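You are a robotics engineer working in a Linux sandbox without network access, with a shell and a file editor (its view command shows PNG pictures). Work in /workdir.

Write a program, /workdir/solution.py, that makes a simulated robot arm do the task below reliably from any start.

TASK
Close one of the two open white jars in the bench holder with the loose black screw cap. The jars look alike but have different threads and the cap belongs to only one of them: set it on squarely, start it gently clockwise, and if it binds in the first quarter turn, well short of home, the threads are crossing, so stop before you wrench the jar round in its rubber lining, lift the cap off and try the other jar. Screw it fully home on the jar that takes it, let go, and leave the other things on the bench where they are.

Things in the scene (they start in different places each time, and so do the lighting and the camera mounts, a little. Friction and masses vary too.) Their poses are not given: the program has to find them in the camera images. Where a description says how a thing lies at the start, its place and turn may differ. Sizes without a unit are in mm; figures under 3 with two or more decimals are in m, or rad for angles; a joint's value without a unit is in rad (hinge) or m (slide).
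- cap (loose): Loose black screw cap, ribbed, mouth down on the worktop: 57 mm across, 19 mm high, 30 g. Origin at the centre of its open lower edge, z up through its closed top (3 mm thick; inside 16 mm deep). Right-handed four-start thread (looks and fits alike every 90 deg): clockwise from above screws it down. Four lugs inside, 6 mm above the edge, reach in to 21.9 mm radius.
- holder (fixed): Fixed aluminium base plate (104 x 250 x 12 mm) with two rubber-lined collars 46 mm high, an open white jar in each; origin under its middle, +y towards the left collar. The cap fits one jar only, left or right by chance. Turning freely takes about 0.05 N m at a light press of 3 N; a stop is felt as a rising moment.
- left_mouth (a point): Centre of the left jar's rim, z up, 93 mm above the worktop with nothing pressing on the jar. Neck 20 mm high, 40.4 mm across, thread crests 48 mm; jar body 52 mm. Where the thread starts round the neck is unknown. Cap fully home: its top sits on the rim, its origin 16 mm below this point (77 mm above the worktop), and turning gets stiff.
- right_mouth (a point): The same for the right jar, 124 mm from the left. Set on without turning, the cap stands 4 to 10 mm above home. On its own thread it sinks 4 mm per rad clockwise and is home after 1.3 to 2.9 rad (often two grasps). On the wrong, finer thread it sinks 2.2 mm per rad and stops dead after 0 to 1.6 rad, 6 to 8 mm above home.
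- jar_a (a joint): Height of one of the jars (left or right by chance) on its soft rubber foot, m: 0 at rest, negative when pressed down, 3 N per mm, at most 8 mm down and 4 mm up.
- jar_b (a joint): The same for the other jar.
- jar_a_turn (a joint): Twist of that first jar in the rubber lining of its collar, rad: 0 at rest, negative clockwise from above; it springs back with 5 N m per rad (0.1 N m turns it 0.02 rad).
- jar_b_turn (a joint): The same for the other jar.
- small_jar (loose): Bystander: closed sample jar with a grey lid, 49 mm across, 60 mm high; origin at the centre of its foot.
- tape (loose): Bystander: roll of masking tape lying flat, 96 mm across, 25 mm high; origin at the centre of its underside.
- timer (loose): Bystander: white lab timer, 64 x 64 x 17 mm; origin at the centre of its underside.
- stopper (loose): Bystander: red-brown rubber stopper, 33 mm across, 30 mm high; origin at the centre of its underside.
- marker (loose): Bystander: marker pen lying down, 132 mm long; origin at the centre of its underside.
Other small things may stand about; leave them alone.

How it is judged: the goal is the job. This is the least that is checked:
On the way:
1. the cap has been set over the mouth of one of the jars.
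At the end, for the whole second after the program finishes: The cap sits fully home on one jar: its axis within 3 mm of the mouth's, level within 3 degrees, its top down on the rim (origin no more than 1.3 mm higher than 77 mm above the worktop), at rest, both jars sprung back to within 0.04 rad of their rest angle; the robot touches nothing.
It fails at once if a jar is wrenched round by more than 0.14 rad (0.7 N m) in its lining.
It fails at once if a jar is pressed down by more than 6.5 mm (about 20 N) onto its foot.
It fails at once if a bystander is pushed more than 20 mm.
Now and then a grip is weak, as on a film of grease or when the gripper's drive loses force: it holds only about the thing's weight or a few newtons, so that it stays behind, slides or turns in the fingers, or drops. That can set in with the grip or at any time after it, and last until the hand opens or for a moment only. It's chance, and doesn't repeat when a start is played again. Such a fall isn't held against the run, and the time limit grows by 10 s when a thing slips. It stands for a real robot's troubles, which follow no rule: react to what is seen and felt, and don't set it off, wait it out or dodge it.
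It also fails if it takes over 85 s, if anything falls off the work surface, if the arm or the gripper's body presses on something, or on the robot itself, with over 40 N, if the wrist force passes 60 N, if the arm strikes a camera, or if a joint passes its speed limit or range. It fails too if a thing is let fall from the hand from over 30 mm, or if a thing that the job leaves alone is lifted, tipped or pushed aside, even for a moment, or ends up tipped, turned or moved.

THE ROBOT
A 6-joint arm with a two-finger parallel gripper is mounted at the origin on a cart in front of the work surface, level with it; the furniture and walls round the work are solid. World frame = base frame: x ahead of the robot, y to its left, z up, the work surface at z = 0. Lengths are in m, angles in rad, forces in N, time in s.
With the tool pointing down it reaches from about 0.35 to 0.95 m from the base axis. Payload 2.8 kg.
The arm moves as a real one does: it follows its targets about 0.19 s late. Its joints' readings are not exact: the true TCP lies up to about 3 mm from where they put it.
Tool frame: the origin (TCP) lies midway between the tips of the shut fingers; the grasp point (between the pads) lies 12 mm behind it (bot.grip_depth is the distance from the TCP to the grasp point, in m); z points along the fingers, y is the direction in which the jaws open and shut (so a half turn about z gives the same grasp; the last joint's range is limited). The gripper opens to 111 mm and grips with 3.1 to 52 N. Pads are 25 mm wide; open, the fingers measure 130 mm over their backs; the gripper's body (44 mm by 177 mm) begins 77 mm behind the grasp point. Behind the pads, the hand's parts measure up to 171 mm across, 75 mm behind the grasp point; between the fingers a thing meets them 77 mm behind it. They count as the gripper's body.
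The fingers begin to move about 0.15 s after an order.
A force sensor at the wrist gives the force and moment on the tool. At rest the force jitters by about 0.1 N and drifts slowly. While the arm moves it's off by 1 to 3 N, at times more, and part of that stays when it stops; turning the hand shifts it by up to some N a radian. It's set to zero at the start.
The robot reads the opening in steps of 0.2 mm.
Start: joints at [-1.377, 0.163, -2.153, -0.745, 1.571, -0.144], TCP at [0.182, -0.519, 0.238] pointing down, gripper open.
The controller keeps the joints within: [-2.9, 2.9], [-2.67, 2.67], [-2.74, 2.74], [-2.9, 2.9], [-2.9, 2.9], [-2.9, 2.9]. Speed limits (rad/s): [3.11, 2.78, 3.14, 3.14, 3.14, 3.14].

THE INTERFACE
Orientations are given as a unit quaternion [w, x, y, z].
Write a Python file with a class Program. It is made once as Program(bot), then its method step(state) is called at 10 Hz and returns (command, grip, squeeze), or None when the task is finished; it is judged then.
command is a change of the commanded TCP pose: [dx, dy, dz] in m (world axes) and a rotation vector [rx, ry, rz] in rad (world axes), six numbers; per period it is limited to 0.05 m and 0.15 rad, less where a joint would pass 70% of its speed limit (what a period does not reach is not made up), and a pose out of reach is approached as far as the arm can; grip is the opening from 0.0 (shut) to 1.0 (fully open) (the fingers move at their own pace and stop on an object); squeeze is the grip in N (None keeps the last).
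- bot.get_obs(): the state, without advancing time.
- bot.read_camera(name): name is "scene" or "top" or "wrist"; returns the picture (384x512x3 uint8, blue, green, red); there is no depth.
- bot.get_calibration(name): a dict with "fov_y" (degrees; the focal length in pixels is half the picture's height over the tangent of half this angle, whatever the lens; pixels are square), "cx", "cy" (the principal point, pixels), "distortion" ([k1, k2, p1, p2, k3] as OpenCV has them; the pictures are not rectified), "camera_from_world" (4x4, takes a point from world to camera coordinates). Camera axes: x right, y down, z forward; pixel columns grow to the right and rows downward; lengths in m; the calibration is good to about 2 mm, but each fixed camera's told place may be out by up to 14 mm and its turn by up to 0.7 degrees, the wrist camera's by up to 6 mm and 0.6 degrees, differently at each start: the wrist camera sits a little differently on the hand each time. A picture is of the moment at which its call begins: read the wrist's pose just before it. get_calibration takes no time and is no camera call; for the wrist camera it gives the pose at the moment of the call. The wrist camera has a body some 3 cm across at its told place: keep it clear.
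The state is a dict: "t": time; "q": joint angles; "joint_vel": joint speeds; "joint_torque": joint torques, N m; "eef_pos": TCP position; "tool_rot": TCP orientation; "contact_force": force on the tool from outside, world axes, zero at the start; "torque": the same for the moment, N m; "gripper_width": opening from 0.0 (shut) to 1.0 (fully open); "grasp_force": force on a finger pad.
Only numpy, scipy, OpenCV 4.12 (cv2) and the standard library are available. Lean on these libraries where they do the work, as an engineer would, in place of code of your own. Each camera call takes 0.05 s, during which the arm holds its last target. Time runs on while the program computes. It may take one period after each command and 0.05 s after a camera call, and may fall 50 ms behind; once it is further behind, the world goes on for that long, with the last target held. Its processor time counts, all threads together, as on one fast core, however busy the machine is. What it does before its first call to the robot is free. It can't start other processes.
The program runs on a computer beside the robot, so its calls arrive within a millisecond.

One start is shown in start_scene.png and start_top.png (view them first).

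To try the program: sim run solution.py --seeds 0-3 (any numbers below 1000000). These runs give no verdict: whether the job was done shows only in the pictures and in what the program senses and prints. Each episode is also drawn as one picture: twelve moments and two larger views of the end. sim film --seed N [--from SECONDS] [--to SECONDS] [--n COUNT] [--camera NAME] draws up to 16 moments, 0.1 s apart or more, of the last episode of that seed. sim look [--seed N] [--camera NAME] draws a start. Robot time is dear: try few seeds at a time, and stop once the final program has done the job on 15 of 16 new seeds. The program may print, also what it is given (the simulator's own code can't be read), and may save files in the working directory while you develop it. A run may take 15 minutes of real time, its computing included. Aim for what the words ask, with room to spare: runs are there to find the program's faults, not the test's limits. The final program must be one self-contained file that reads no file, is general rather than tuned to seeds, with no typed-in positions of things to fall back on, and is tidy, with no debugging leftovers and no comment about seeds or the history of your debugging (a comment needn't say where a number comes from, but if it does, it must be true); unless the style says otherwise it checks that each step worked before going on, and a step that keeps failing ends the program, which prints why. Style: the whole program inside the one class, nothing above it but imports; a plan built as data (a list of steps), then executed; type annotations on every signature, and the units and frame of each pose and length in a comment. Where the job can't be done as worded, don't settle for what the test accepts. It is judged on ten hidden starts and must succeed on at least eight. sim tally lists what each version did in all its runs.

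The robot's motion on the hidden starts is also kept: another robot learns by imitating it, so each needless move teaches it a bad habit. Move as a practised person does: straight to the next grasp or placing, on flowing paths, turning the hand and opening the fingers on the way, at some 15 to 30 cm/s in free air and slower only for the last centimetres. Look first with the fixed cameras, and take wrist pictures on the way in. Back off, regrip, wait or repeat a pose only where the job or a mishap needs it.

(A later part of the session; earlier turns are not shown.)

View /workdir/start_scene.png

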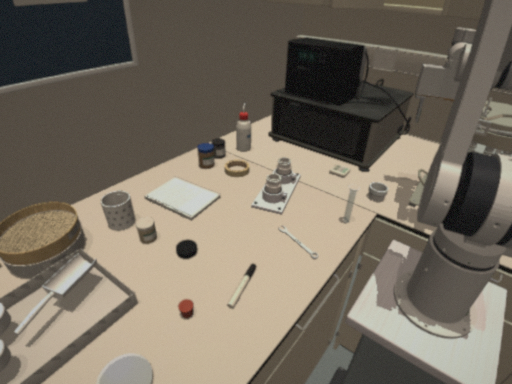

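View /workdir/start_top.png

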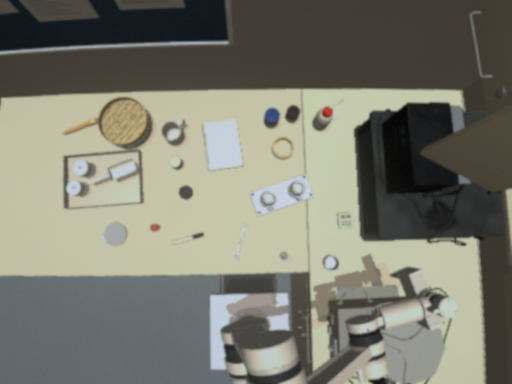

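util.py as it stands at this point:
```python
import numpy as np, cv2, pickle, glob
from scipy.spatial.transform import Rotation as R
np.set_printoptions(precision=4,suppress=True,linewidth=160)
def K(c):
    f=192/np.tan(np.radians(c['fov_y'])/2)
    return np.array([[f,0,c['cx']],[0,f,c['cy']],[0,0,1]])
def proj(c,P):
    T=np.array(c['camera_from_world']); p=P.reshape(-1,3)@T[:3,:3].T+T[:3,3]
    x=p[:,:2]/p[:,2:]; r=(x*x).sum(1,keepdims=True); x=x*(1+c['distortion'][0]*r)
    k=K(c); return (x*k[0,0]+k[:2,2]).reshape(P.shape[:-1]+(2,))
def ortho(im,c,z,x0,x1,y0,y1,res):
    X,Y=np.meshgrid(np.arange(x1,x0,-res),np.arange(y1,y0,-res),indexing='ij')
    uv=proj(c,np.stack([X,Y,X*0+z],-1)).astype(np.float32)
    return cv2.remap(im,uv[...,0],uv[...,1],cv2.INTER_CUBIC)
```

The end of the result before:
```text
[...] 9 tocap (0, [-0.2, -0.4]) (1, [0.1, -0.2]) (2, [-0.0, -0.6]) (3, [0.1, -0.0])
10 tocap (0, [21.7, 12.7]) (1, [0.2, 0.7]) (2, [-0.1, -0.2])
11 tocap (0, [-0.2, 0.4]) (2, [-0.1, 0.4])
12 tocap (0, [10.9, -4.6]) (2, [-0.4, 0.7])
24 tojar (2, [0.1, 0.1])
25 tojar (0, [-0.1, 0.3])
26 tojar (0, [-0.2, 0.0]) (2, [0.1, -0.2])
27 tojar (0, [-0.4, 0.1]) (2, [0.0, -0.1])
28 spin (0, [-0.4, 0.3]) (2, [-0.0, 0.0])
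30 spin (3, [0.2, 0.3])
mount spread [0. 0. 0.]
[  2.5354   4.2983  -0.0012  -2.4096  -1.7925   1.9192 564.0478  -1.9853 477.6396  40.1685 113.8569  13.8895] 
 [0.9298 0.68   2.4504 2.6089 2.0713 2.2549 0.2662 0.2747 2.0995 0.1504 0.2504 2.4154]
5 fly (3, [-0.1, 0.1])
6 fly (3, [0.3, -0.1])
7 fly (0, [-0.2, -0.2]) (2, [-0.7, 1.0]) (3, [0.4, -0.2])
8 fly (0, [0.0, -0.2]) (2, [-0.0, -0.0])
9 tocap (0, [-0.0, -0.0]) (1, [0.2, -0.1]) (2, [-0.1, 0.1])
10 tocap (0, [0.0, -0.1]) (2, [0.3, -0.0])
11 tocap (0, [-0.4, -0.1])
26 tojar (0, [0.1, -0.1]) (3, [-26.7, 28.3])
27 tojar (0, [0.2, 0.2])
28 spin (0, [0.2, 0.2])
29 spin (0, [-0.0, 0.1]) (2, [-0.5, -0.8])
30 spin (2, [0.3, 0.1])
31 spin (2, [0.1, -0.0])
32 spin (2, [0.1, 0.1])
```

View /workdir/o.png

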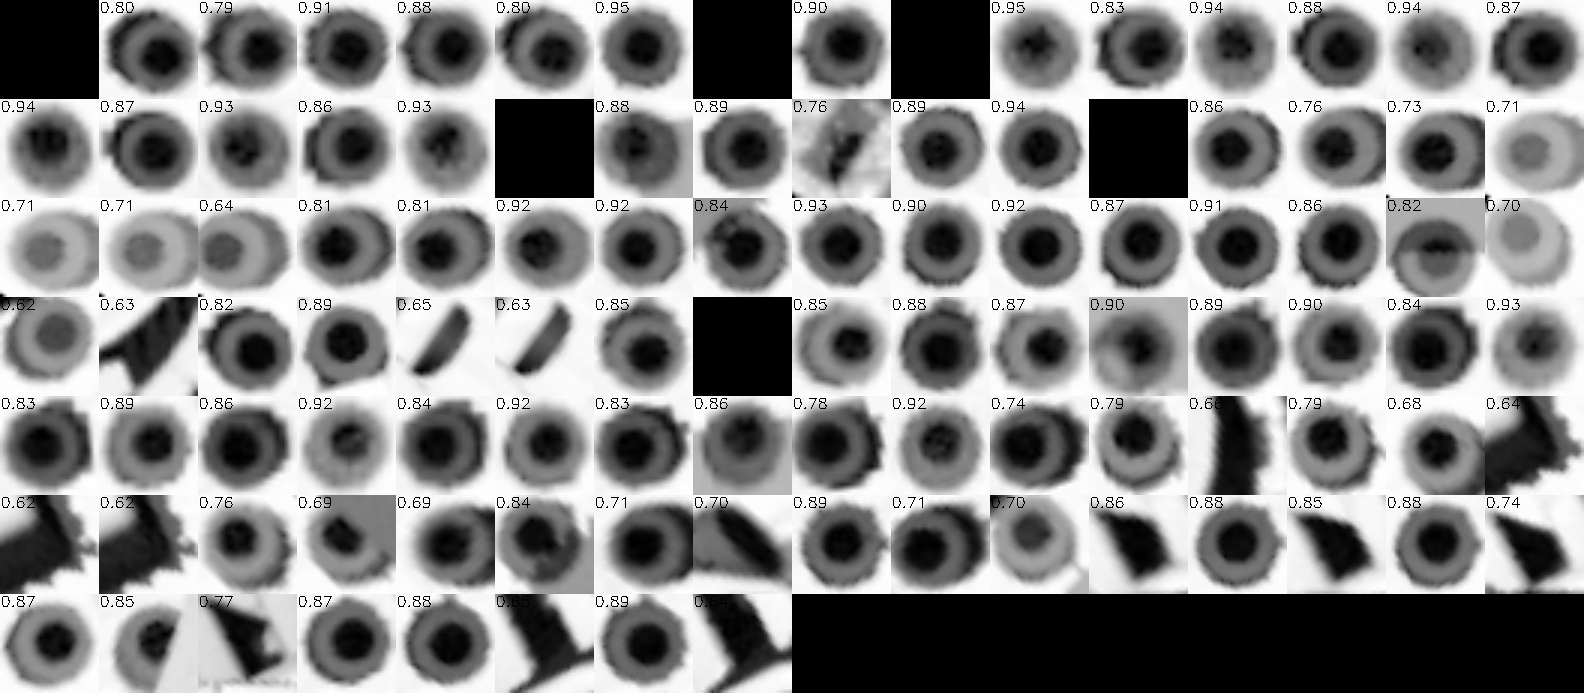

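```bash
cd /workdir; cat > solution.py <<'E'
from collections import Counter
from typing import Any, Callable, Generator, Optional

import cv2
import numpy as np
from scipy.interpolate import BSpline
from scipy.optimize import least_squares
from scipy.spatial.transform import Rotation


class Program:
    """Screws the loose black cap onto whichever of the two jars takes it.

    Lengths are in m, angles in rad, forces in N, moments in N m, times in s.
    World frame: the robot's base, z up from the worktop.
    Hand frame: origin at the TCP, z up (away from the fingertips), y along the jaws' travel.
    The hand always points down, so its pose is a world position and a yaw about world z.
    """

    # A step yields once per control period and returns None, or the name of what went wrong.
    Step = Generator[None, None, Optional[str]]

    FINISH = ["screw", "release", "withdraw"]
    PLACE = ["carry", "seat"] + FINISH
    PLAN = ["survey", "fetch", "grasp"] + PLACE
    # What went wrong -> (how often it is put up with, the plan from there on).
    REMEDIES = {
        "the threads cross": (3, ["unscrew"] + PLACE),
        "the cap does not sit on the neck": (3, PLACE),
        "the cap slips while screwing": (4, ["regrip"] + FINISH),
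        "the wrist is at the end of its turn": (3, ["regrip"] + FINISH),
        "the cap slips while unscrewing": (3, ["regrip", "unscrew"] + PLACE),
        "the cap is not in the hand": (4, ["search", "refetch", "grasp"] + PLACE),
    }

    PERIOD = 0.1

    # Cap, in its own frame (origin at the centre of its lower edge).
    CAP_RADIUS = 0.0283
    CAP_HEIGHT = 0.019
    # Holder frame (origin under the plate's middle): the jars' axes and the screws' sockets.
    JARS = np.array([[0.0, 0.062], [0.0, -0.062]])
    SCREWS = np.array([[0.04, 0.113], [-0.04, 0.113], [0.04, -0.113], [-0.04, -0.113]])
    # World heights.
    PLATE_Z = 0.012
    SOCKET_Z = 0.016
    RIM_Z = 0.093
    HOME_Z = 0.077  # of the cap's origin
    TRAVEL_Z = 0.24  # of the TCP, clear of everything on the way

    FOOT_STIFFNESS = 3000.0  # N/m
    OWN_LEAD = 0.004  # m/rad
    WRONG_LEAD = 0.0022  # m/rad

    FULL_OPENING = 0.111
    OPENING = 0.079  # round the cap
    GRASP_HEIGHT = 0.005  # TCP above the cap's origin
    CARRY_SQUEEZE = 15.0
    TURN_SQUEEZE = 8.0
    PRESS = 3.0
    STOP_MOMENT = 0.2
    GENTLE_TURN = 0.3  # rad/s
    BRISK_TURN = 0.8  # rad/s
    WRIST_LIMIT = 2.7  # last joint

    # Area searched by the fixed cameras: world x, y of its corner, cell size, cells.
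    BENCH_CORNER = np.array([0.25, -0.55])
    BENCH_CELL = 0.003
    BENCH_SHAPE = (237, 367)

    # Parts of the scene estimate, which is fitted to the wrist pictures.
    MOUNT = slice(0, 6)  # camera's shift (hand frame) and turn (camera frame) from its told mount
    HOLDER = slice(6, 9)  # world x, y, yaw
    LOOSE = slice(9, 12)  # origin of the cap lying loose, world
    FIRST = slice(12, 15)  # origin of the cap as first gripped, hand frame
    HELD = slice(15, 18)  # origin of the cap as gripped now, hand frame

    def __init__(self, bot: Any) -> None:
        self.bot = bot
        self.state = bot.get_obs()
        hand = self._hand_pose(self.state)
        camera = np.linalg.inv(bot.get_calibration("wrist")["camera_from_world"])
        self.told_mount = np.linalg.inv(hand) @ camera  # camera in the hand frame

        self.target = hand[:3, 3].copy()  # wanted TCP position, world
        self.yaw = self._hand_yaw()  # wanted yaw, world
        self.trim = np.zeros(3)  # makes up for the servo's standing error, world
        self.sent = (self.target.copy(), Rotation.from_matrix(hand[:3, :3]))  # last order, world
        self.opening = self.FULL_OPENING
        self.squeeze = self.CARRY_SQUEEZE

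        self.estimate = np.zeros(18)
        self.prior = np.zeros(18)
        self.spread = np.array([0.004] * 3 + [0.007] * 3 + [0.03, 0.03, 0.1] + [0.03] * 9)
        self.sightings: dict[str, list[np.ndarray]] = {
            "screws": [], "loose": [], "first": [], "held": []}

        self.grasp_yaw = 0.0  # world
        self.jar = 0  # index into JARS of the jar being tried
        self.axis = np.zeros(2)  # world x, y about which the cap is turned
        self.turned = 0.0  # clockwise, since the cap was set on
        self.zero = np.zeros(4)  # force (world) and moment about z that are read out of contact
        self.run = self._execute()

    def step(self, state: dict) -> Optional[tuple[np.ndarray, float, float]]:
        self.state = state
        try:
            next(self.run)
        except StopIteration:
            return None
        position, turn = self.target + self.trim, Rotation.from_euler("z", self.yaw)
        command = np.r_[position - self.sent[0], (turn * self.sent[1].inv()).as_rotvec()]
        self.sent = (position, turn)
        return command, self.opening / self.FULL_OPENING, self.squeeze

    def _execute(self) -> Step:
        """Works through the plan; a step that goes wrong swaps the rest for its remedy."""
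        plan, troubles = list(self.PLAN), Counter()
        while plan:
            name = plan.pop(0)
            trouble = yield from getattr(self, "_" + name)()
            if trouble is None:
                continue
            troubles[trouble] += 1
            allowed, remedy = self.REMEDIES.get(trouble, (0, []))
            if troubles[trouble] > allowed:
                print(f"Giving up at step '{name}': {trouble}.")
                return trouble
            print(f"{self.state['t']:.1f} s, step '{name}': {trouble}; next '{remedy[0]}'.")
            plan = list(remedy)
        print("The cap is home on the", ("left", "right")[self.jar], "jar.")
        return None

    # ------------------------------------------------------------------ steps

    def _survey(self) -> Step:
        """Finds the holder and the cap roughly, with the fixed cameras."""
        yield from ()
        top, scene = self._picture("top"), self._picture("scene")
        holder, cap = self._find_holder(top), self._find_cap(top, scene)
        if holder is None or cap is None:
            return "the fixed cameras do not show the " + ("holder" if holder is None else "cap")
        self.estimate[self.HOLDER] = self.prior[self.HOLDER] = holder
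        self._expect_loose_cap(np.r_[cap, 0.0], 0.0001)
        self.grasp_yaw = self._clear_yaw(top, cap, np.arctan2(cap[1], cap[0]) + 0.6)
        self.jar = int(np.argmin([np.linalg.norm(self._jar_axis(k) - cap) for k in (0, 1)]))
        return None

    def _fetch(self) -> Step:
        """Sweeps over the holder and down round the cap, looking at both on the way."""
        return (yield from self._reach([np.r_[self.estimate[self.HOLDER][:2], self.TRAVEL_Z]]))

    def _refetch(self) -> Step:
        """Goes down round a cap that was lost."""
        return (yield from self._reach([]))

    def _grasp(self) -> Step:
        """Closes on the cap and measures how it sits in the hand."""
        self.squeeze = self.CARRY_SQUEEZE
        if not (yield from self._close()):
            return "the cap is not in the hand"
        hand = self._hand_pose(self.state)
        held = np.linalg.solve(hand, np.r_[self.estimate[self.LOOSE], 1.0])[:3] * [1, 0, 1]
        self.estimate[self.HELD] = self.prior[self.HELD] = held
        self.spread[self.HELD] = [0.004, 0.0001, 0.004]
        first = not self.sightings["first"]
        if first:
            self.estimate[self.FIRST] = self.prior[self.FIRST] = held
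            self.spread[self.FIRST] = [0.004, 0.0001, 0.0001]
        self.sightings["held"] = []
        if not self._look("held"):
            return "the cap is not in the hand"
        if first:
            self.sightings["first"] = list(self.sightings["held"])
            self._fit()
        return None

    def _carry(self) -> Step:
        """Takes the cap in one arc to just above the jar's rim."""
        start = self.target.copy()
        self.squeeze = self.CARRY_SQUEEZE
        axis = self._jar_axis(self.jar)
        bearing = np.arctan2(axis[1], axis[0])
        yaw = float(np.clip(self.yaw, bearing + 0.6, bearing + 1.9))

        def route() -> list[np.ndarray]:
            goal = self._tcp_for(np.r_[self._jar_axis(self.jar), self.RIM_Z + 0.006], yaw)
            crest = goal[2] + 0.036
            return [start, np.r_[start[:2], crest], np.r_[goal[:2], crest],
                    goal + [0, 0, 0.008], goal]

        for tick, _ in enumerate(self._glide(route, yaw, 0.02)):
            if not self._gripping():
                return "the cap is not in the hand"
            if tick % 3 == 2:
                self._look("held")
            yield
        return None

    def _seat(self) -> Step:
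        """Lowers the cap onto the neck until the jar pushes back."""
        self.squeeze = self.TURN_SQUEEZE
        free = []
        while True:
            if not self._gripping():
                return "the cap is not in the hand"
            above_rim = self._cap_origin()[2] - self.RIM_Z
            if above_rim > 0.002 or not free:
                free.append(self._wrench())
                self.zero = np.mean(free[-4:], axis=0)
                if len(free) % 2 == 0:
                    self._look("held")
                self.axis = self._jar_axis(self.jar)
            elif self._load()[2] > 2.0:
                break
            if self.target[2] + self.estimate[self.HELD][2] < self.HOME_Z - 0.002:
                return "the cap slips while screwing"
            goal = self._tcp_for(np.r_[self.axis, 0.0], self.yaw)
            if len(free) > 3 and above_rim > -0.002:
                self._trim()
            self.target = np.r_[goal[:2], self.target[2] - 0.010 * self.PERIOD]
            yield
        self.target[2] = self.state["eef_pos"][2] - 0.0005
        self.turned = 0.0
        for _ in range(3):
            yield
        if self._height() > 0.013:
            return "the cap does not sit on the neck"
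        return None

    def _screw(self) -> Step:
        """Turns clockwise under a light press until a stop is felt, and judges it by its height."""
        self.squeeze = self.TURN_SQUEEZE
        start_yaw, tick = self.yaw, 0
        while self._load()[3] < self.STOP_MOMENT:
            if not self._gripping():
                return "the cap is not in the hand"
            if self.state["q"][5] > self.WRIST_LIMIT:
                return "the wrist is at the end of its turn"
            tick += 1
            if tick % 5 == 0:
                self._look("held")
            self._twist(-self.GENTLE_TURN, 0.003, self.PRESS)
            yield
        self.yaw = self._hand_yaw() + 0.02
        self.turned += start_yaw - self.yaw
        for _ in range(4):
            yield
        self._look("held")
        if self._height() > 0.0035:
            return "the threads cross"
        return None

    def _unscrew(self) -> Step:
        """Turns the cap back to where it was set on; the other jar is tried next."""
        end_yaw = self.yaw + self.turned + 0.05
        while self.yaw < end_yaw:
            self._twist(min(self.BRISK_TURN, (end_yaw - self.yaw) / self.PERIOD + 1e-6), self.WRONG_LEAD, 0.5)
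            yield
        for _ in range(10):
            self.target[2] += 0.0015
            yield
        self.jar = 1 - self.jar
        return None

    def _regrip(self) -> Step:
        yield from ()
        return "not written"

    def _search(self) -> Step:
        yield from ()
        return "not written"

    def _release(self) -> Step:
        """Opens the fingers."""
        self.opening = self.OPENING
        for _ in range(15):
            yield
            if self._width() > 2 * self.CAP_RADIUS + 0.008:
                return None
        return "the fingers do not open"

    def _withdraw(self) -> Step:
        """Lifts the hand clear."""
        start = self.target.copy()
        yield from self._glide(lambda: [start, start + [0, 0, 0.03], start + [0, 0, 0.06]], self.yaw)
        for _ in range(3):
            yield
        return None

    # ----------------------------------------------------------------- motion

    def _glide(self, route: Callable[[], list[np.ndarray]], yaw: float,
               end_speed: float = 0.01) -> Step:
        """Moves the TCP along a spline, turning the hand to `yaw` on the way.

        `route` gives the spline's control points (world); it is asked again in each
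        period, so that the path follows what the pictures taken on the way reveal.
        """
        top_speed, gain, brake = 0.3, 0.7, 0.3  # m/s, m/s^2, m/s^2
        points, start_yaw = np.array(route()), self.yaw
        knots = np.r_[0, 0, np.linspace(0, 1, len(points) - 1), 1, 1]
        grid = np.linspace(0, 1, 200)
        place, speed = 0.0, 0.0
        while place < 1.0 or abs(self.yaw - yaw) > 1e-6:
            points += np.clip(np.array(route()) - points, -0.005, 0.005)
            path = BSpline(knots, points, 2)
            arc = np.r_[0, np.cumsum(np.linalg.norm(np.diff(path(grid), axis=0), axis=1))]
            done = np.interp(place, grid, arc)
            lost = brake * self.PERIOD
            speed = min(top_speed, speed + gain * self.PERIOD, max(
                end_speed, np.sqrt(lost ** 2 + 2 * brake * (arc[-1] - done)) - lost))
            done += speed * self.PERIOD
            place = float(np.interp(done, arc, grid))
            self.target = path(place)
            share = np.clip(done / max(arc[-1] - 0.05, 0.7 * arc[-1]), 0, 1)
            wanted = start_yaw + (yaw - start_yaw) * share ** 2 * (3 - 2 * share)
            self.yaw += float(np.clip(wanted - self.yaw, -0.14, 0.14))
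            yield
        return None

    def _reach(self, via: list[np.ndarray]) -> Step:
        """Brings the open fingers down round the loose cap, by way of `via` (world)."""
        start = self.target.copy()
        self.opening = self.OPENING

        def route() -> list[np.ndarray]:
            goal = self.estimate[self.LOOSE] + [0, 0, self.GRASP_HEIGHT]
            return [start, *via, goal + [0, 0, 0.13], goal + [0, 0, 0.02], goal]

        for tick, _ in enumerate(self._glide(route, self.grasp_yaw)):
            offsets = [self.estimate[part][:2] - self.state["eef_pos"][:2]
                       for part in (self.HOLDER, self.LOOSE)]
            if tick % 3 == 0 and np.linalg.norm(offsets, axis=1).min() < 0.2:
                self._look("loose")
            if self.target[2] < self.estimate[self.LOOSE][2] + 0.05 and not self.sightings["loose"]:
                return "the cap is not in the hand"
            yield
        return None

    def _close(self) -> Step:
        """Shuts the fingers; returns whether they hold something as wide as the cap."""
        yield
        self.opening = 0.0
        for _ in range(12):
            yield
            if self.state["grasp_force"] > 0.6 * self.squeeze or self._width() < 0.05:
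                break
        return self._gripping()

    def _trim(self) -> None:
        """Works off the sideways gap between the wanted and the measured TCP."""
        self.trim[:2] += np.clip(0.25 * (self.target - self.state["eef_pos"])[:2], -0.0003, 0.0003)

    def _twist(self, rate: float, lead: float, press: float) -> None:
        """Turns the cap about its axis for one period (rate in rad/s, anticlockwise from above).

        It follows a thread of `lead` m/rad, keeps pressing with `press` and gives way sideways.
        """
        force = self._load()[:3]
        side = np.linalg.norm(force[:2])
        if side > 2.0:
            self.axis = self.axis + force[:2] / side * min(0.00004 * (side - 2.0), 0.0003)
        self.yaw += rate * self.PERIOD
        rise = lead * rate * self.PERIOD + np.clip(0.00007 * (force[2] - press), -0.0005, 0.001)
        self.target = np.r_[self._tcp_for(np.r_[self.axis, 0.0], self.yaw)[:2], self.target[2] + rise]

    # ------------------------------------------------------ readings, geometry

    @staticmethod
    def _hand_pose(state: dict) -> np.ndarray:
        """The hand frame in the world (4x4)."""
        pose = np.eye(4)
        pose[:3, :3] = Rotation.from_quat(np.roll(state["tool_rot"], -1)).as_matrix() * [1, -1, -1]
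        pose[:3, 3] = state["eef_pos"]
        return pose

    def _hand_yaw(self) -> float:
        """The measured yaw (world), within half a turn of the wanted one."""
        pose, wanted = self._hand_pose(self.state), getattr(self, "yaw", 0.0)
        return wanted + float(np.angle((pose[0, 0] + 1j * pose[1, 0]) * np.exp(-1j * wanted)))

    def _width(self) -> float:
        return self.state["gripper_width"] * self.FULL_OPENING

    def _gripping(self) -> bool:
        return abs(self._width() - 2 * self.CAP_RADIUS) < 0.005

    def _wrench(self) -> np.ndarray:
        """The force on the tool (world) and the moment about world z, as read."""
        return np.r_[self.state["contact_force"], self.state["torque"][2]]

    def _load(self) -> np.ndarray:
        """The part of the wrench that comes from touching the jar."""
        return self._wrench() - self.zero

    def _cap_origin(self) -> np.ndarray:
        """Where the held cap's origin is (world)."""
        return (self._hand_pose(self.state) @ np.r_[self.estimate[self.HELD], 1.0])[:3]

    def _height(self) -> float:
        """How far the held cap is above home, allowing for the give of the jar's foot."""
        return self._cap_origin()[2] + self._load()[2] / self.FOOT_STIFFNESS - self.HOME_Z

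    def _tcp_for(self, cap: np.ndarray, yaw: float) -> np.ndarray:
        """The TCP position that puts the held cap's origin at `cap` (both world)."""
        return cap - Rotation.from_euler("z", yaw).apply(self.estimate[self.HELD])

    @staticmethod
    def _on_holder(holder: np.ndarray, points: np.ndarray) -> np.ndarray:
        """Takes x, y from the holder frame to the world, for a holder at world x, y, yaw."""
        cos, sin = np.cos(holder[2]), np.sin(holder[2])
        return holder[:2] + points @ np.array([[cos, sin], [-sin, cos]])

    def _jar_axis(self, jar: int) -> np.ndarray:
        """World x, y of a jar's axis."""
        return self._on_holder(self.estimate[self.HOLDER], self.JARS[jar])

    def _mount(self, estimate: np.ndarray) -> np.ndarray:
        """The wrist camera in the hand frame (4x4)."""
        mount, error = self.told_mount.copy(), estimate[self.MOUNT]
        mount[:3, 3] += error[:3]
        mount[:3, :3] = mount[:3, :3] @ cv2.Rodrigues(error[3:])[0]
        return mount

    # --------------------------------------------------------------- pictures

    def _picture(self, name: str) -> dict:
        """Takes a picture; "pose" is the camera and "hand" the hand frame in the world (4x4)."""
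        hand = self._hand_pose(self.bot.get_obs())
        told = self.bot.get_calibration(name)
        colour = self.bot.read_camera(name).astype(np.float32)
        focal = colour.shape[0] / 2 / np.tan(np.radians(told["fov_y"]) / 2)
        return {
            "colour": np.log(colour + 8), "grey": cv2.cvtColor(colour, cv2.COLOR_BGR2GRAY),
            "lens": np.array([[focal, 0, told["cx"]], [0, focal, told["cy"]], [0, 0, 1]]),
            "distortion": np.asarray(told["distortion"], float), "hand": hand,
            "pose": hand @ self._mount(self.estimate) if name == "wrist"
            else np.linalg.inv(told["camera_from_world"])}

    @staticmethod
    def _to_camera(view: dict, points: np.ndarray) -> np.ndarray:
        """Takes points to the camera frame from the frame that the view's pose is given in."""
        return (points - view["pose"][:3, 3]) @ view["pose"][:3, :3]

    def _pixels(self, view: dict, points: np.ndarray) -> tuple[np.ndarray, np.ndarray]:
        """Projects points; returns their pixels and whether these are in the picture."""
        local = self._to_camera(view, points.reshape(-1, 3))
        pixels = cv2.projectPoints(local, np.zeros(3), np.zeros(3), view["lens"],
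                                   view["distortion"])[0][:, 0]
        size = np.array(view["grey"].shape[::-1])
        inside = ((pixels > 2) & (pixels < size - 3)).all(axis=1)
        inside &= np.linalg.norm(local[:, :2], axis=1) < 1.2 * local[:, 2]
        shape = points.shape[:-1]
        return pixels.reshape(*shape, 2).astype(np.float32), inside.reshape(shape)

    @staticmethod
    def _plan_view(view: dict, corner: np.ndarray, cell: float,
                   shape: tuple[int, int]) -> np.ndarray:
        """Log colours on a level grid from `corner` (world): rows along x, columns along y."""
        grid = np.array([[0, cell, corner[0]], [cell, 0, corner[1]], [0, 0, corner[2]], [0, 0, 1]])
        camera_from_grid = (np.linalg.inv(view["pose"]) @ grid)[:3]
        maps = cv2.initUndistortRectifyMap(view["lens"], view["distortion"],
                                           np.linalg.inv(camera_from_grid), np.eye(3),
                                           shape[::-1], cv2.CV_32FC1)
        return cv2.remap(view["colour"], *maps, cv2.INTER_LINEAR, borderMode=cv2.BORDER_REPLICATE)

    @staticmethod
    def _ring(inner: float, outer: float, cell: float) -> np.ndarray:
        """A mask of the cells between two radii."""
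        steps = np.arange(-int(outer / cell) - 1, int(outer / cell) + 2) * cell
        radius = np.hypot(*np.meshgrid(steps, steps))
        return ((radius >= inner) & (radius <= outer)).astype(np.uint8)

    def _ring_mean(self, image: np.ndarray, inner: float, outer: float, cell: float) -> np.ndarray:
        ring = self._ring(inner, outer, cell).astype(np.float32)
        return cv2.filter2D(image, -1, ring / ring.sum())

    def _capness(self, plan: np.ndarray, cell: float) -> np.ndarray:
        """How much each cell of a plan view looks like the middle of a dark, cap-sized disc."""
        light = plan.max(axis=2)
        inside = self._ring_mean(light, 0, 0.027, cell) + cv2.dilate(light, self._ring(0, 0.021, cell))
        return self._ring_mean(light, 0.034, 0.043, cell) - inside / 2

    # ---------------------------------------------------------- fixed cameras

    def _bench(self, view: dict, z: float) -> np.ndarray:
        """A plan view of the whole working area at world height z."""
        return self._plan_view(view, np.r_[self.BENCH_CORNER, z], self.BENCH_CELL, self.BENCH_SHAPE)

    def _find_cap(self, top: dict, scene: dict) -> Optional[np.ndarray]:
        """World x, y of the low dark disc that both cameras see in the same place."""
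        cell = self.BENCH_CELL
        above, aslant = (self._capness(self._bench(v, 0.012), cell) for v in (top, scene))
        score = np.minimum(above, cv2.dilate(aslant, self._ring(0, 0.036, cell))) + 0.2 * above
        _, best, _, (column, row) = cv2.minMaxLoc(score)
        return self.BENCH_CORNER + cell * np.array([row, column]) if best > 0.5 else None

    def _find_holder(self, top: dict) -> Optional[np.ndarray]:
        """World x, y, yaw of the best match to four dark screws and two ringed white jars."""
        cell, margin = self.BENCH_CELL, 50
        plate, collars = (self._bench(top, z).max(axis=2) for z in (self.PLATE_Z, 0.05))
        around = (cv2.erode(plate, self._ring(0.0075, 0.0095, cell))
                  + self._ring_mean(plate, 0.0075, 0.0105, cell)) / 2
        screw = cv2.dilate(np.clip(around - plate, 0.01, 0.15), self._ring(0, 0.0045, cell))
        jar = self._ring_mean(collars, 0, 0.016, cell) - self._ring_mean(collars, 0.025, 0.033, cell)
        jar = cv2.dilate(np.clip(jar, 0.01, 0.25), self._ring(0, 0.003, cell))
        screw, jar = (np.pad(cv2.GaussianBlur(np.log(m), (0, 0), 0.8), margin, constant_values=-5)
                      for m in (screw, jar))
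        cues = [screw / 7] * 4 + [jar * 1.5 / 7] * 2
        rows, columns = self.BENCH_SHAPE
        matches = []
        for yaw in np.arange(-np.pi / 2, np.pi / 2, 0.025):
            spots = self._on_holder(np.array([0, 0, yaw]), np.vstack([self.SCREWS, self.JARS]))
            shifts = np.rint(spots / cell).astype(int) + margin
            score = sum(cue[i:i + rows, j:j + columns] for cue, (i, j) in zip(cues, shifts))
            _, best, _, (column, row) = cv2.minMaxLoc(score)
            matches.append((best, *(self.BENCH_CORNER + cell * np.array([row, column])), yaw))
        best, *holder = max(matches)
        return np.array(holder) if np.exp(best) > 0.1 else None

    def _clear_yaw(self, view: dict, cap: np.ndarray, liked: float) -> float:
        """The yaw near `liked` at which the fingers come down on bare worktop beside `cap` (world)."""
        cell, half = 0.002, 45
        plan = self._plan_view(view, np.r_[cap - half * cell, 0.01], cell, (2 * half + 1,) * 2)
        clutter = np.abs(plan - np.median(plan, axis=(0, 1))).max(axis=2)
        clutter = np.clip(clutter - 0.06, 0, 0.2) / 0.2
        x, y = (np.indices(clutter.shape) - half) * cell
        costs = []
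        for yaw in liked + np.linspace(-1.5, 1.5, 31):
            across, along = x * np.cos(yaw) + y * np.sin(yaw), y * np.cos(yaw) - x * np.sin(yaw)
            fingers = (np.abs(across) < 0.02) & (np.abs(np.abs(along) - 0.05) < 0.011)
            costs.append((clutter[fingers].mean() + 0.1 * abs(yaw - liked), yaw))
        return float(min(costs)[1])

    # ----------------------------------------------------------- wrist camera

    def _expect_loose_cap(self, origin: np.ndarray, z_spread: float) -> None:
        """Starts afresh on a loose cap, from a rough origin (world)."""
        self.estimate[self.LOOSE] = self.prior[self.LOOSE] = origin
        self.spread[self.LOOSE] = [0.03, 0.03, z_spread]
        self.sightings["loose"] = []

    def _look(self, cap: str) -> bool:
        """Refines the estimate with a wrist picture; returns whether the cap was made out.

        `cap` is "loose" or "held".
        """
        view = self._picture("wrist")
        self._sight_screws(view)
        seen = self._sight_loose_cap(view) if cap == "loose" else self._sight_held_cap(view)
        self._fit()
        return seen

    def _sighting(self, view: dict, frame: np.ndarray, points: np.ndarray,
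                  features: np.ndarray, error: float) -> np.ndarray:
        """Rows for the fit, one per point seen.

        Columns: the hand's rotation (9) and position (3) in the frame of the thing seen, the
        sight line (camera frame, 3), the feature (thing's own frame, 3), its expected error.
        """
        count = len(points)
        return np.c_[np.tile(np.r_[frame[:3, :3].ravel(), frame[:3, 3]], (count, 1)),
                     self._to_camera(view, points), features, np.full(count, error)]

    def _find_socket(self, view: dict, guess: np.ndarray, reach: float) -> Optional[np.ndarray]:
        """The centre of a screw's socket within `reach` of `guess` (both world)."""
        cell, head, socket = 0.0004, 17, 8  # the last two are half-sizes in cells
        radius = np.hypot(*(np.indices((2 * head + 1,) * 2) - head)) * cell
        model = cv2.GaussianBlur(np.float32(-0.8 * (radius < 0.0049) - 0.4 * (radius < 0.0024)),
                                 (0, 0), 1.2)
        half = int(reach / cell) + head + 6
        corner = guess - [half * cell, half * cell, 0]
        plan = self._plan_view(view, corner, cell, (2 * half + 1,) * 2).mean(axis=2)
        plan -= plan.mean()
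        fits = cv2.matchTemplate(plan, model, cv2.TM_CCOEFF_NORMED)
        contrast = cv2.matchTemplate(plan, (model - model.mean()) / model.var() / model.size,
                                     cv2.TM_CCORR)
        _, fit, _, (column, row) = cv2.minMaxLoc(fits * (contrast > 0.25))
        if fit < 0.62:
            return None
        trimmed = slice(head - socket, head + socket + 1)
        fits = cv2.matchTemplate(plan[row + 3:row + 2 * head - 2, column + 3:column + 2 * head - 2],
                                 model[trimmed, trimmed], cv2.TM_CCOEFF_NORMED)
        if fits.max() < 0.75:
            return None
        weights = np.clip(fits - 0.7 * fits.max(), 0, None)
        centre = (np.indices(fits.shape) * weights).sum(axis=(1, 2)) / weights.sum()
        found = corner + np.r_[(centre + [row, column] + 3 + socket) * cell, 0]
        rim = found + 0.005 * np.array([[1, 0, 0], [-1, 0, 0], [0, 1, 0], [0, -1, 0]])
        return found if self._pixels(view, rim)[1].all() else None

    def _sight_screws(self, view: dict) -> None:
        """Records the holder's screws; the first time, two must agree on where the holder is."""
        known = bool(self.sightings["screws"])
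        guesses = np.c_[self._on_holder(self.estimate[self.HOLDER], self.SCREWS),
                        np.full(4, self.SOCKET_Z)]
        found = {k: self._find_socket(view, guesses[k], 0.004 if known else 0.036)
                 for k in np.flatnonzero(self._pixels(view, guesses)[1])}
        found = {k: point for k, point in found.items() if point is not None}
        if not known:
            shifts = {k: point - guesses[k] for k, point in found.items()}
            found = {k: found[k] for k in found
                     if sum(np.linalg.norm(shifts[k] - s) < 0.007 for s in shifts.values()) > 1}
            if found:
                self.estimate[self.HOLDER][:2] += np.mean([shifts[k] for k in found], axis=0)[:2]
        if found:
            features = np.c_[self.SCREWS[list(found)], np.full(len(found), self.SOCKET_Z)]
            error = 0.003 * view["pose"][2, 3] ** 2
            self.sightings["screws"].append(
                self._sighting(view, view["hand"], np.array(list(found.values())), features, error))

    def _outline(self, view: dict, origin: np.ndarray, bearings: np.ndarray,
                 reach: float) -> tuple[np.ndarray, np.ndarray]:
        """Traces the cap's dark outline within `reach` of where a cap at `origin` would have it.

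        Returns the edge points, in the frame of the view's pose, and their heights on the cap.
        """
        cell = 0.0002
        outward = np.c_[np.cos(bearings), np.sin(bearings), np.zeros(len(bearings))]
        facing = outward @ (view["pose"][:3, 3] - origin) > self.CAP_RADIUS
        levels = np.where(facing, 0.0, self.CAP_HEIGHT)
        centres = origin + np.outer(levels, [0, 0, 1])
        radii = self.CAP_RADIUS + np.arange(-reach, reach, cell)
        pixels, inside = self._pixels(view, centres[:, None] + outward[:, None] * radii[:, None])
        light = cv2.remap(view["grey"], pixels, None, cv2.INTER_LINEAR)
        light = cv2.GaussianBlur(light, (9, 1), 1.5)
        ratio = (light[:, 10:] + 10) / (light[:, :-10] + 10)
        start = ratio.argmax(axis=1)
        window = start[:, None] + np.arange(11)
        rise = np.clip(np.diff(np.take_along_axis(light, window, axis=1)), 1e-6, None) ** 2
        radius = radii[start] + cell * (rise @ (np.arange(10) + 0.5)) / rise.sum(axis=1)
        good = inside.all(axis=1) & (ratio.max(axis=1) > 1.45)
        return (centres + outward * radius[:, None])[good], levels[good]

    def _trace_cap(self, view: dict, origin: np.ndarray, bearings: np.ndarray,
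                   free: list[int]) -> Optional[tuple[np.ndarray, np.ndarray, np.ndarray]]:
        """Fits the cap to its outline by moving its origin along the axes in `free`.

        Returns the origin, the edge points and their heights, or None if no cap is there.
        """
        origin, eye = origin.copy(), view["pose"][:3, 3]
        for reach in (0.007, 0.0025):
            points, levels = self._outline(view, origin, bearings, reach)
            if len(points) < 0.5 * len(bearings):
                return None

            def misses(values: np.ndarray) -> np.ndarray:
                origin[free] = values
                scale = (origin[2] + levels - eye[2]) / (points[:, 2] - eye[2])
                hits = eye[:2] + (points - eye)[:, :2] * scale[:, None]
                return np.linalg.norm(hits - origin[:2], axis=1) - self.CAP_RADIUS

            fit = least_squares(misses, origin[free], loss="soft_l1", f_scale=0.0003, max_nfev=12)
            good = np.abs(misses(fit.x)) < 0.0008
        return (origin, points[good], levels[good]) if good.sum() > 0.6 * len(bearings) else None

    def _sight_loose_cap(self, view: dict) -> bool:
        origin = self.estimate[self.LOOSE].copy()
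        if not self.sightings["loose"]:
            cell, half = 0.002, 44
            corner = origin + [-half * cell, -half * cell, self.CAP_HEIGHT / 2]
            score = self._capness(self._plan_view(view, corner, cell, (2 * half + 1,) * 2), cell)
            origin[:2] = corner[:2] + cell * np.array(np.unravel_index(score.argmax(), score.shape))
        traced = self._trace_cap(view, origin, np.linspace(0, 2 * np.pi, 36, endpoint=False), [0, 1])
        if traced is None:
            return False
        origin, points, levels = traced
        if not self.sightings["loose"]:
            self.estimate[self.LOOSE] = origin
        error = 0.0006 + 0.01 * (view["pose"][2, 3] - origin[2]) ** 2
        self.sightings["loose"].append(
            self._sighting(view, view["hand"], points, np.outer(levels, [0, 0, 1]), error))
        return True

    def _sight_held_cap(self, view: dict) -> bool:
        view = {**view, "pose": self._mount(self.estimate)}
        between_pads = np.linspace(-0.85, 0.85, 18)
        traced = self._trace_cap(view, self.estimate[self.HELD],
                                 np.r_[between_pads, between_pads + np.pi], [0, 1, 2])
        if traced is None:
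            return False
        _, points, levels = traced
        self.sightings["held"] = [
            self._sighting(view, np.eye(4), points, np.outer(levels, [0, 0, 1]), 0.0004)]
        return True

    def _fit(self) -> None:
        """Fits the camera's mount, the holder and the cap to all sightings at once."""
        tables = {kind: np.vstack(rows) for kind, rows in self.sightings.items() if rows}
        origins = {"loose": self.LOOSE, "first": self.FIRST, "held": self.HELD}

        def misses(scaled: np.ndarray) -> np.ndarray:
            estimate = self.prior + scaled * self.spread
            mount, parts = self._mount(estimate), [scaled]
            for kind, rows in tables.items():
                turns, features, errors = rows[:, :9].reshape(-1, 3, 3), rows[:, 15:18], rows[:, 18]
                eyes = turns @ mount[:3, 3] + rows[:, 9:12]
                lines = np.einsum("nij,nj->ni", turns, rows[:, 12:15] @ mount[:3, :3].T)
                origin = estimate[origins[kind]] if kind in origins else np.zeros(3)
                scale = (origin[2] + features[:, 2] - eyes[:, 2]) / lines[:, 2]
                hits = eyes[:, :2] + lines[:, :2] * scale[:, None] - origin[:2]
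                if kind == "screws":
                    miss = hits - self._on_holder(estimate[self.HOLDER], features[:, :2])
                    parts.append((miss / errors[:, None]).ravel())
                else:
                    parts.append((np.linalg.norm(hits, axis=1) - self.CAP_RADIUS) / errors)
            return np.concatenate(parts)

        fit = least_squares(misses, (self.estimate - self.prior) / self.spread, loss="soft_l1",
                            f_scale=1.5, ftol=1e-4, max_nfev=10)
        self.estimate = self.prior + fit.x * self.spread
E
cat > replay.py <<'E'
from util import *
import time,sys
from solution import Program
class Bot:
    def get_obs(s): return s.st
    def get_calibration(s,n): return s.d[n][1]
    def read_camera(s,n): return s.d[n][0]
def drain(g):
    try:
        while 1: next(g)
    except StopIteration as e: return e.value
if __name__=='__main__':
 for f in sorted(glob.glob('e/e_*'))[:2]:
    log,pics,info=pickle.load(open(f,'rb'));b=Bot();b.st=pics[0][1];b.d={'top':info[2],'scene':info[3],'wrist':(pics[0][3],pics[0][2])}
    p=Program(b);t=time.time();print(drain(p._survey()),p.estimate[6:12],p.grasp_yaw,time.time()-t)
    for n,(tag,st,c,im) in enumerate(pics):
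        b.st=p.state=st;b.d['wrist']=(im,c);t=time.time();ns=sum(map(len,p.sightings['screws']))
        if n<22: r=p._look('loose')
        elif n==22: r=drain(p._grasp())
        elif p._gripping(): r=p._look('held')
        else: break
        print(n,tag,r,sum(map(len,p.sightings['screws']))-ns,[len(p.sightings[k][-1]) for k in('loose','held') if p.sightings[k]],np.round(p.estimate*1e3,1).tolist(),'%.0fms'%((time.time()-t)*1e3))
E
OMP_NUM_THREADS=1 python3 replay.py
```

```text
None [ 0.484  -0.109  -0.6208  0.424   0.173   0.    ] 0.9874000229784683 0.1040947437286377
0  False 0 [] [0.0, 0.0, 0.0, 0.0, 0.0, 0.0, 484.0, -109.0, -620.8, 424.0, 173.0, 0.0, 0.0, 0.0, 0.0, 0.0, 0.0, 0.0] 6ms
1 fly False 0 [] [0.0, 0.0, 0.0, 0.0, 0.0, 0.0, 484.0, -109.0, -620.8, 424.0, 173.0, 0.0, 0.0, 0.0, 0.0, 0.0, 0.0, 0.0] 6ms
2 fly False 0 [] [0.0, 0.0, 0.0, 0.0, 0.0, 0.0, 484.0, -109.0, -620.8, 424.0, 173.0, 0.0, 0.0, 0.0, 0.0, 0.0, 0.0, 0.0] 6ms
3 fly False 0 [] [0.0, 0.0, 0.0, 0.0, 0.0, 0.0, 484.0, -109.0, -620.8, 424.0, 173.0, 0.0, 0.0, 0.0, 0.0, 0.0, 0.0, 0.0] 7ms
4 fly False 2 [] [0.1, 0.2, -1.3, 0.6, 0.5, 0.4, 474.5, -112.1, -601.3, 424.0, 173.0, 0.0, 0.0, 0.0, 0.0, 0.0, 0.0, 0.0] 17ms
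5 fly False 2 [] [1.9, 1.1, -1.9, 2.6, 0.2, 1.8, 477.3, -113.9, -602.7, 424.0, 173.0, 0.0, 0.0, 0.0, 0.0, 0.0, 0.0, 0.0] 14ms
6 fly False 3 [] [1.0, 1.9, -3.9, -1.5, 1.8, 3.3, 475.3, -113.4, -602.4, 424.0, 173.0, 0.0, 0.0, 0.0, 0.0, 0.0, 0.0, 0.0] 16ms
7 fly False 4 [] [0.8, 2.2, -4.5, -2.1, 0.5, 2.0, 475.2, -112.4, -602.1, 424.0, 173.0, 0.0, 0.0, 0.0, 0.0, 0.0, 0.0, 0.0] 15ms
8 fly False 4 [] [0.8, 2.3, -4.6, -2.1, -0.1, 1.7, 475.4, -112.0, -601.9, 424.0, 173.0, 0.0, 0.0, 0.0, 0.0, 0.0, 0.0, 0.0] 14ms
9 tocap False 4 [] [0.7, 2.3, -4.6, -1.9, -0.6, 1.3, 475.4, -111.8, -601.4, 424.0, 173.0, 0.0, 0.0, 0.0, 0.0, 0.0, 0.0, 0.0] 14ms
10 tocap False 3 [] [0.6, 2.3, -4.3, -2.2, 1.1, 3.0, 475.1, -112.5, -603.4, 424.0, 173.0, 0.0, 0.0, 0.0, 0.0, 0.0, 0.0, 0.0] 16ms
11 tocap False 2 [] [-0.2, 2.4, -4.1, -0.5, 1.8, 3.6, 475.0, -112.7, -603.7, 424.0, 173.0, 0.0, 0.0, 0.0, 0.0, 0.0, 0.0, 0.0] 18ms
12 tocap False 1 [] [-0.4, 2.8, -4.1, 0.3, 2.3, 3.5, 475.1, -112.5, -603.4, 424.0, 173.0, 0.0, 0.0, 0.0, 0.0, 0.0, 0.0, 0.0] 16ms
13 tocap False 1 [] [-0.7, 3.1, -4.0, 1.3, 2.8, 3.8, 475.1, -112.5, -603.4, 424.0, 173.0, 0.0, 0.0, 0.0, 0.0, 0.0, 0.0, 0.0] 16ms
14 tocap False 1 [] [-0.9, 3.2, -4.0, 1.6, 3.1, 4.0, 475.1, -112.5, -603.5, 424.0, 173.0, 0.0, 0.0, 0.0, 0.0, 0.0, 0.0, 0.0] 16ms
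15 fing False 1 [] [-0.9, 3.2, -4.0, 1.7, 3.2, 4.2, 475.1, -112.5, -603.6, 424.0, 173.0, 0.0, 0.0, 0.0, 0.0, 0.0, 0.0, 0.0] 14ms
16 fing False 1 [] [-0.9, 3.3, -4.0, 1.7, 3.2, 4.2, 475.1, -112.5, -603.6, 424.0, 173.0, 0.0, 0.0, 0.0, 0.0, 0.0, 0.0, 0.0] 14ms
17 fing False 1 [] [-0.9, 3.3, -4.0, 1.7, 3.3, 4.2, 475.1, -112.5, -603.5, 424.0, 173.0, 0.0, 0.0, 0.0, 0.0, 0.0, 0.0, 0.0] 14ms
18 down False 1 [] [-0.8, 3.5, -3.9, 1.7, 3.5, 3.7, 475.2, -112.3, -603.1, 424.0, 173.0, 0.0, 0.0, 0.0, 0.0, 0.0, 0.0, 0.0] 15ms
19 down False 0 [] [-0.8, 3.5, -3.9, 1.7, 3.5, 3.7, 475.2, -112.3, -603.1, 424.0, 173.0, 0.0, 0.0, 0.0, 0.0, 0.0, 0.0, 0.0] 11ms
20 down False 0 [] [-0.8, 3.5, -3.9, 1.7, 3.5, 3.7, 475.2, -112.3, -603.1, 424.0, 173.0, 0.0, 0.0, 0.0, 0.0, 0.0, 0.0, 0.0] 11ms
21 down False 0 [] [-0.8, 3.5, -3.9, 1.7, 3.5, 3.7, 475.2, -112.3, -603.1, 424.0, 173.0, 0.0, 0.0, 0.0, 0.0, 0.0, 0.0, 0.0] 16ms
22 close None 0 [36] [4.2, 1.3, -1.8, -4.0, -3.7, 2.1, 478.0, -111.5, -603.3, 424.0, 173.0, 0.0, -5.2, -0.0, -6.7, -6.5, 0.0, -8.9] 37ms
23 tojar True 1 [36] [3.1, 1.5, -2.0, -2.5, -2.0, 3.1, 477.5, -112.1, -604.0, 424.0, 173.0, -0.0, -6.3, -0.0, -7.5, -7.4, 0.0, -9.4] 18ms
24 tojar True 2 [36] [2.4, 1.8, -2.2, -1.6, -0.3, 4.2, 477.1, -112.6, -604.6, 424.0, 173.0, -0.0, -6.8, -0.0, -7.8, -7.9, 0.0, -9.6] 16ms
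25 tojar True 2 [36] [2.0, 1.8, -2.3, -1.1, -0.3, 4.3, 476.9, -112.6, -604.5, 424.0, 173.0, -0.0, -7.1, -0.0, -8.0, -8.3, 0.0, -9.9] 14ms
26 tojar True 2 [36] [1.9, 1.8, -2.3, -0.6, -0.6, 3.7, 477.0, -112.4, -604.0, 424.0, 173.0, -0.0, -7.2, -0.0, -8.0, -8.4, 0.0, -9.9] 15ms
27 tojar True 2 [33] [1.5, 1.7, -2.1, 0.9, -0.9, 2.9, 477.1, -112.3, -603.3, 424.0, 173.0, -0.0, -7.4, -0.0, -8.0, -8.5, 0.1, -9.9] 16ms
28 spin True 2 [36] [1.3, 1.7, -2.1, 1.6, -1.1, 2.5, 477.2, -112.2, -603.0, 424.0, 173.0, 0.0, -7.5, -0.0, -8.0, -8.6, 0.0, -9.9] 14ms
29 spin True 1 [36] [2.4, 1.5, -2.2, -0.6, -2.6, 2.3, 477.4, -111.7, -602.4, 424.0, 173.0, 0.0, -6.7, -0.0, -7.8, -7.9, 0.1, -9.8] 18ms
30 spin True 2 [36] [1.5, 1.5, -2.0, 1.8, -1.4, 2.9, 477.5, -112.2, -601.6, 424.0, 173.0, 0.0, -7.2, -0.1, -8.0, -8.4, 0.0, -10.0] 19ms
31 spin True 0 [36] [1.5, 1.5, -2.0, 1.8, -1.4, 2.9, 477.5, -112.2, -601.6, 424.0, 173.0, 0.0, -7.2, -0.1, -8.0, -8.4, 0.0, -10.0] 11ms
32 spin True 0 [36] [1.5, 1.5, -2.0, 1.8, -1.4, 2.9, 477.5, -112.2, -601.6, 424.0, 173.0, -0.0, -7.2, -0.1, -8.0, -8.4, 0.0, -10.0] 12ms
None [0.556  0.02   0.4792 0.628  0.233  0.    ] 0.9552760138696558 0.0754392147064209
0  False 0 [] [0.0, 0.0, 0.0, 0.0, 0.0, 0.0, 556.0, 20.0, 479.2, 628.0, 233.0, 0.0, 0.0, 0.0, 0.0, 0.0, 0.0, 0.0] 6ms
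1 fly False 0 [] [0.0, 0.0, 0.0, 0.0, 0.0, 0.0, 556.0, 20.0, 479.2, 628.0, 233.0, 0.0, 0.0, 0.0, 0.0, 0.0, 0.0, 0.0] 7ms
2 fly False 0 [] [0.0, 0.0, 0.0, 0.0, 0.0, 0.0, 556.0, 20.0, 479.2, 628.0, 233.0, 0.0, 0.0, 0.0, 0.0, 0.0, 0.0, 0.0] 7ms
3 fly False 0 [] [0.0, 0.0, 0.0, 0.0, 0.0, 0.0, 556.0, 20.0, 479.2, 628.0, 233.0, 0.0, 0.0, 0.0, 0.0, 0.0, 0.0, 0.0] 7ms
4 fly False 0 [] [0.0, 0.0, 0.0, 0.0, 0.0, 0.0, 556.0, 20.0, 479.2, 628.0, 233.0, 0.0, 0.0, 0.0, 0.0, 0.0, 0.0, 0.0] 7ms
5 fly False 0 [] [0.0, 0.0, 0.0, 0.0, 0.0, 0.0, 556.0, 20.0, 479.2, 628.0, 233.0, 0.0, 0.0, 0.0, 0.0, 0.0, 0.0, 0.0] 10ms
6 fly False 2 [] [-0.2, 0.3, -3.2, 0.5, 1.2, 0.3, 563.3, 1.0, 481.0, 628.0, 233.0, 0.0, 0.0, 0.0, 0.0, 0.0, 0.0, 0.0] 18ms
7 fly False 3 [] [-1.1, -0.1, -3.5, 1.0, 0.5, -1.3, 562.4, 1.3, 482.8, 628.0, 233.0, 0.0, 0.0, 0.0, 0.0, 0.0, 0.0, 0.0] 15ms
8 fly False 4 [] [-0.6, -0.1, -3.5, 0.5, 0.4, -0.6, 562.8, 1.3, 481.6, 628.0, 233.0, 0.0, 0.0, 0.0, 0.0, 0.0, 0.0, 0.0] 19ms
9 tocap False 4 [] [-0.5, -0.1, -3.6, -0.3, 0.5, -0.5, 562.5, 1.1, 481.5, 628.0, 233.0, 0.0, 0.0, 0.0, 0.0, 0.0, 0.0, 0.0] 18ms
10 tocap False 4 [] [-0.2, -0.5, -3.7, -1.8, 0.3, -0.2, 562.3, 0.9, 481.0, 628.0, 233.0, 0.0, 0.0, 0.0, 0.0, 0.0, 0.0, 0.0] 19ms
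11 tocap False 3 [] [0.6, -1.5, -3.9, -4.5, -1.0, 0.3, 562.0, 0.4, 480.1, 628.0, 233.0, 0.0, 0.0, 0.0, 0.0, 0.0, 0.0, 0.0] 20ms
12 tocap True 1 [30] [0.5, -1.6, -3.8, -3.8, -1.2, 0.2, 562.1, 0.3, 480.2, 637.6, 214.7, -0.0, 0.0, 0.0, 0.0, 0.0, 0.0, 0.0] 18ms
13 tocap True 1 [24] [0.8, -1.1, -3.7, -3.5, -0.7, -0.9, 562.5, 0.8, 481.4, 637.7, 215.7, -0.0, 0.0, 0.0, 0.0, 0.0, 0.0, 0.0] 14ms
14 tocap False 0 [24] [0.8, -1.1, -3.7, -3.5, -0.7, -0.9, 562.5, 0.8, 481.4, 637.7, 215.7, -0.0, 0.0, 0.0, 0.0, 0.0, 0.0, 0.0] 10ms
15 fing False 0 [24] [0.8, -1.1, -3.7, -3.5, -0.7, -0.9, 562.5, 0.8, 481.4, 637.7, 215.7, -0.0, 0.0, 0.0, 0.0, 0.0, 0.0, 0.0] 14ms
16 fing False 0 [24] [0.8, -1.1, -3.7, -3.5, -0.7, -0.9, 562.5, 0.8, 481.4, 637.7, 215.7, -0.0, 0.0, 0.0, 0.0, 0.0, 0.0, 0.0] 16ms
17 fing False 0 [24] [0.8, -1.1, -3.7, -3.5, -0.7, -0.9, 562.5, 0.8, 481.4, 637.7, 215.7, -0.0, 0.0, 0.0, 0.0, 0.0, 0.0, 0.0] 11ms
18 down False 0 [24] [0.8, -1.1, -3.7, -3.5, -0.7, -0.9, 562.5, 0.8, 481.4, 637.7, 215.7, -0.0, 0.0, 0.0, 0.0, 0.0, 0.0, 0.0] 10ms
19 down False 0 [24] [0.8, -1.1, -3.7, -3.5, -0.7, -0.9, 562.5, 0.8, 481.4, 637.7, 215.7, -0.0, 0.0, 0.0, 0.0, 0.0, 0.0, 0.0] 10ms
20 down True 0 [24] [-0.1, -0.5, -3.4, -2.0, 1.6, -0.3, 562.2, 0.4, 481.1, 637.9, 215.3, -0.0, 0.0, 0.0, 0.0, 0.0, 0.0, 0.0] 13ms
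21 down False 0 [24] [-0.1, -0.5, -3.4, -2.0, 1.6, -0.3, 562.2, 0.4, 481.1, 637.9, 215.3, -0.0, 0.0, 0.0, 0.0, 0.0, 0.0, 0.0] 7ms
22 close the cap is not in the hand 0 [24] [-0.1, -0.5, -3.4, -2.0, 1.6, -0.3, 562.2, 0.4, 481.1, 637.9, 215.3, -0.0, 0.0, 0.0, 0.0, 0.0, 0.0, 0.0] 0ms
```

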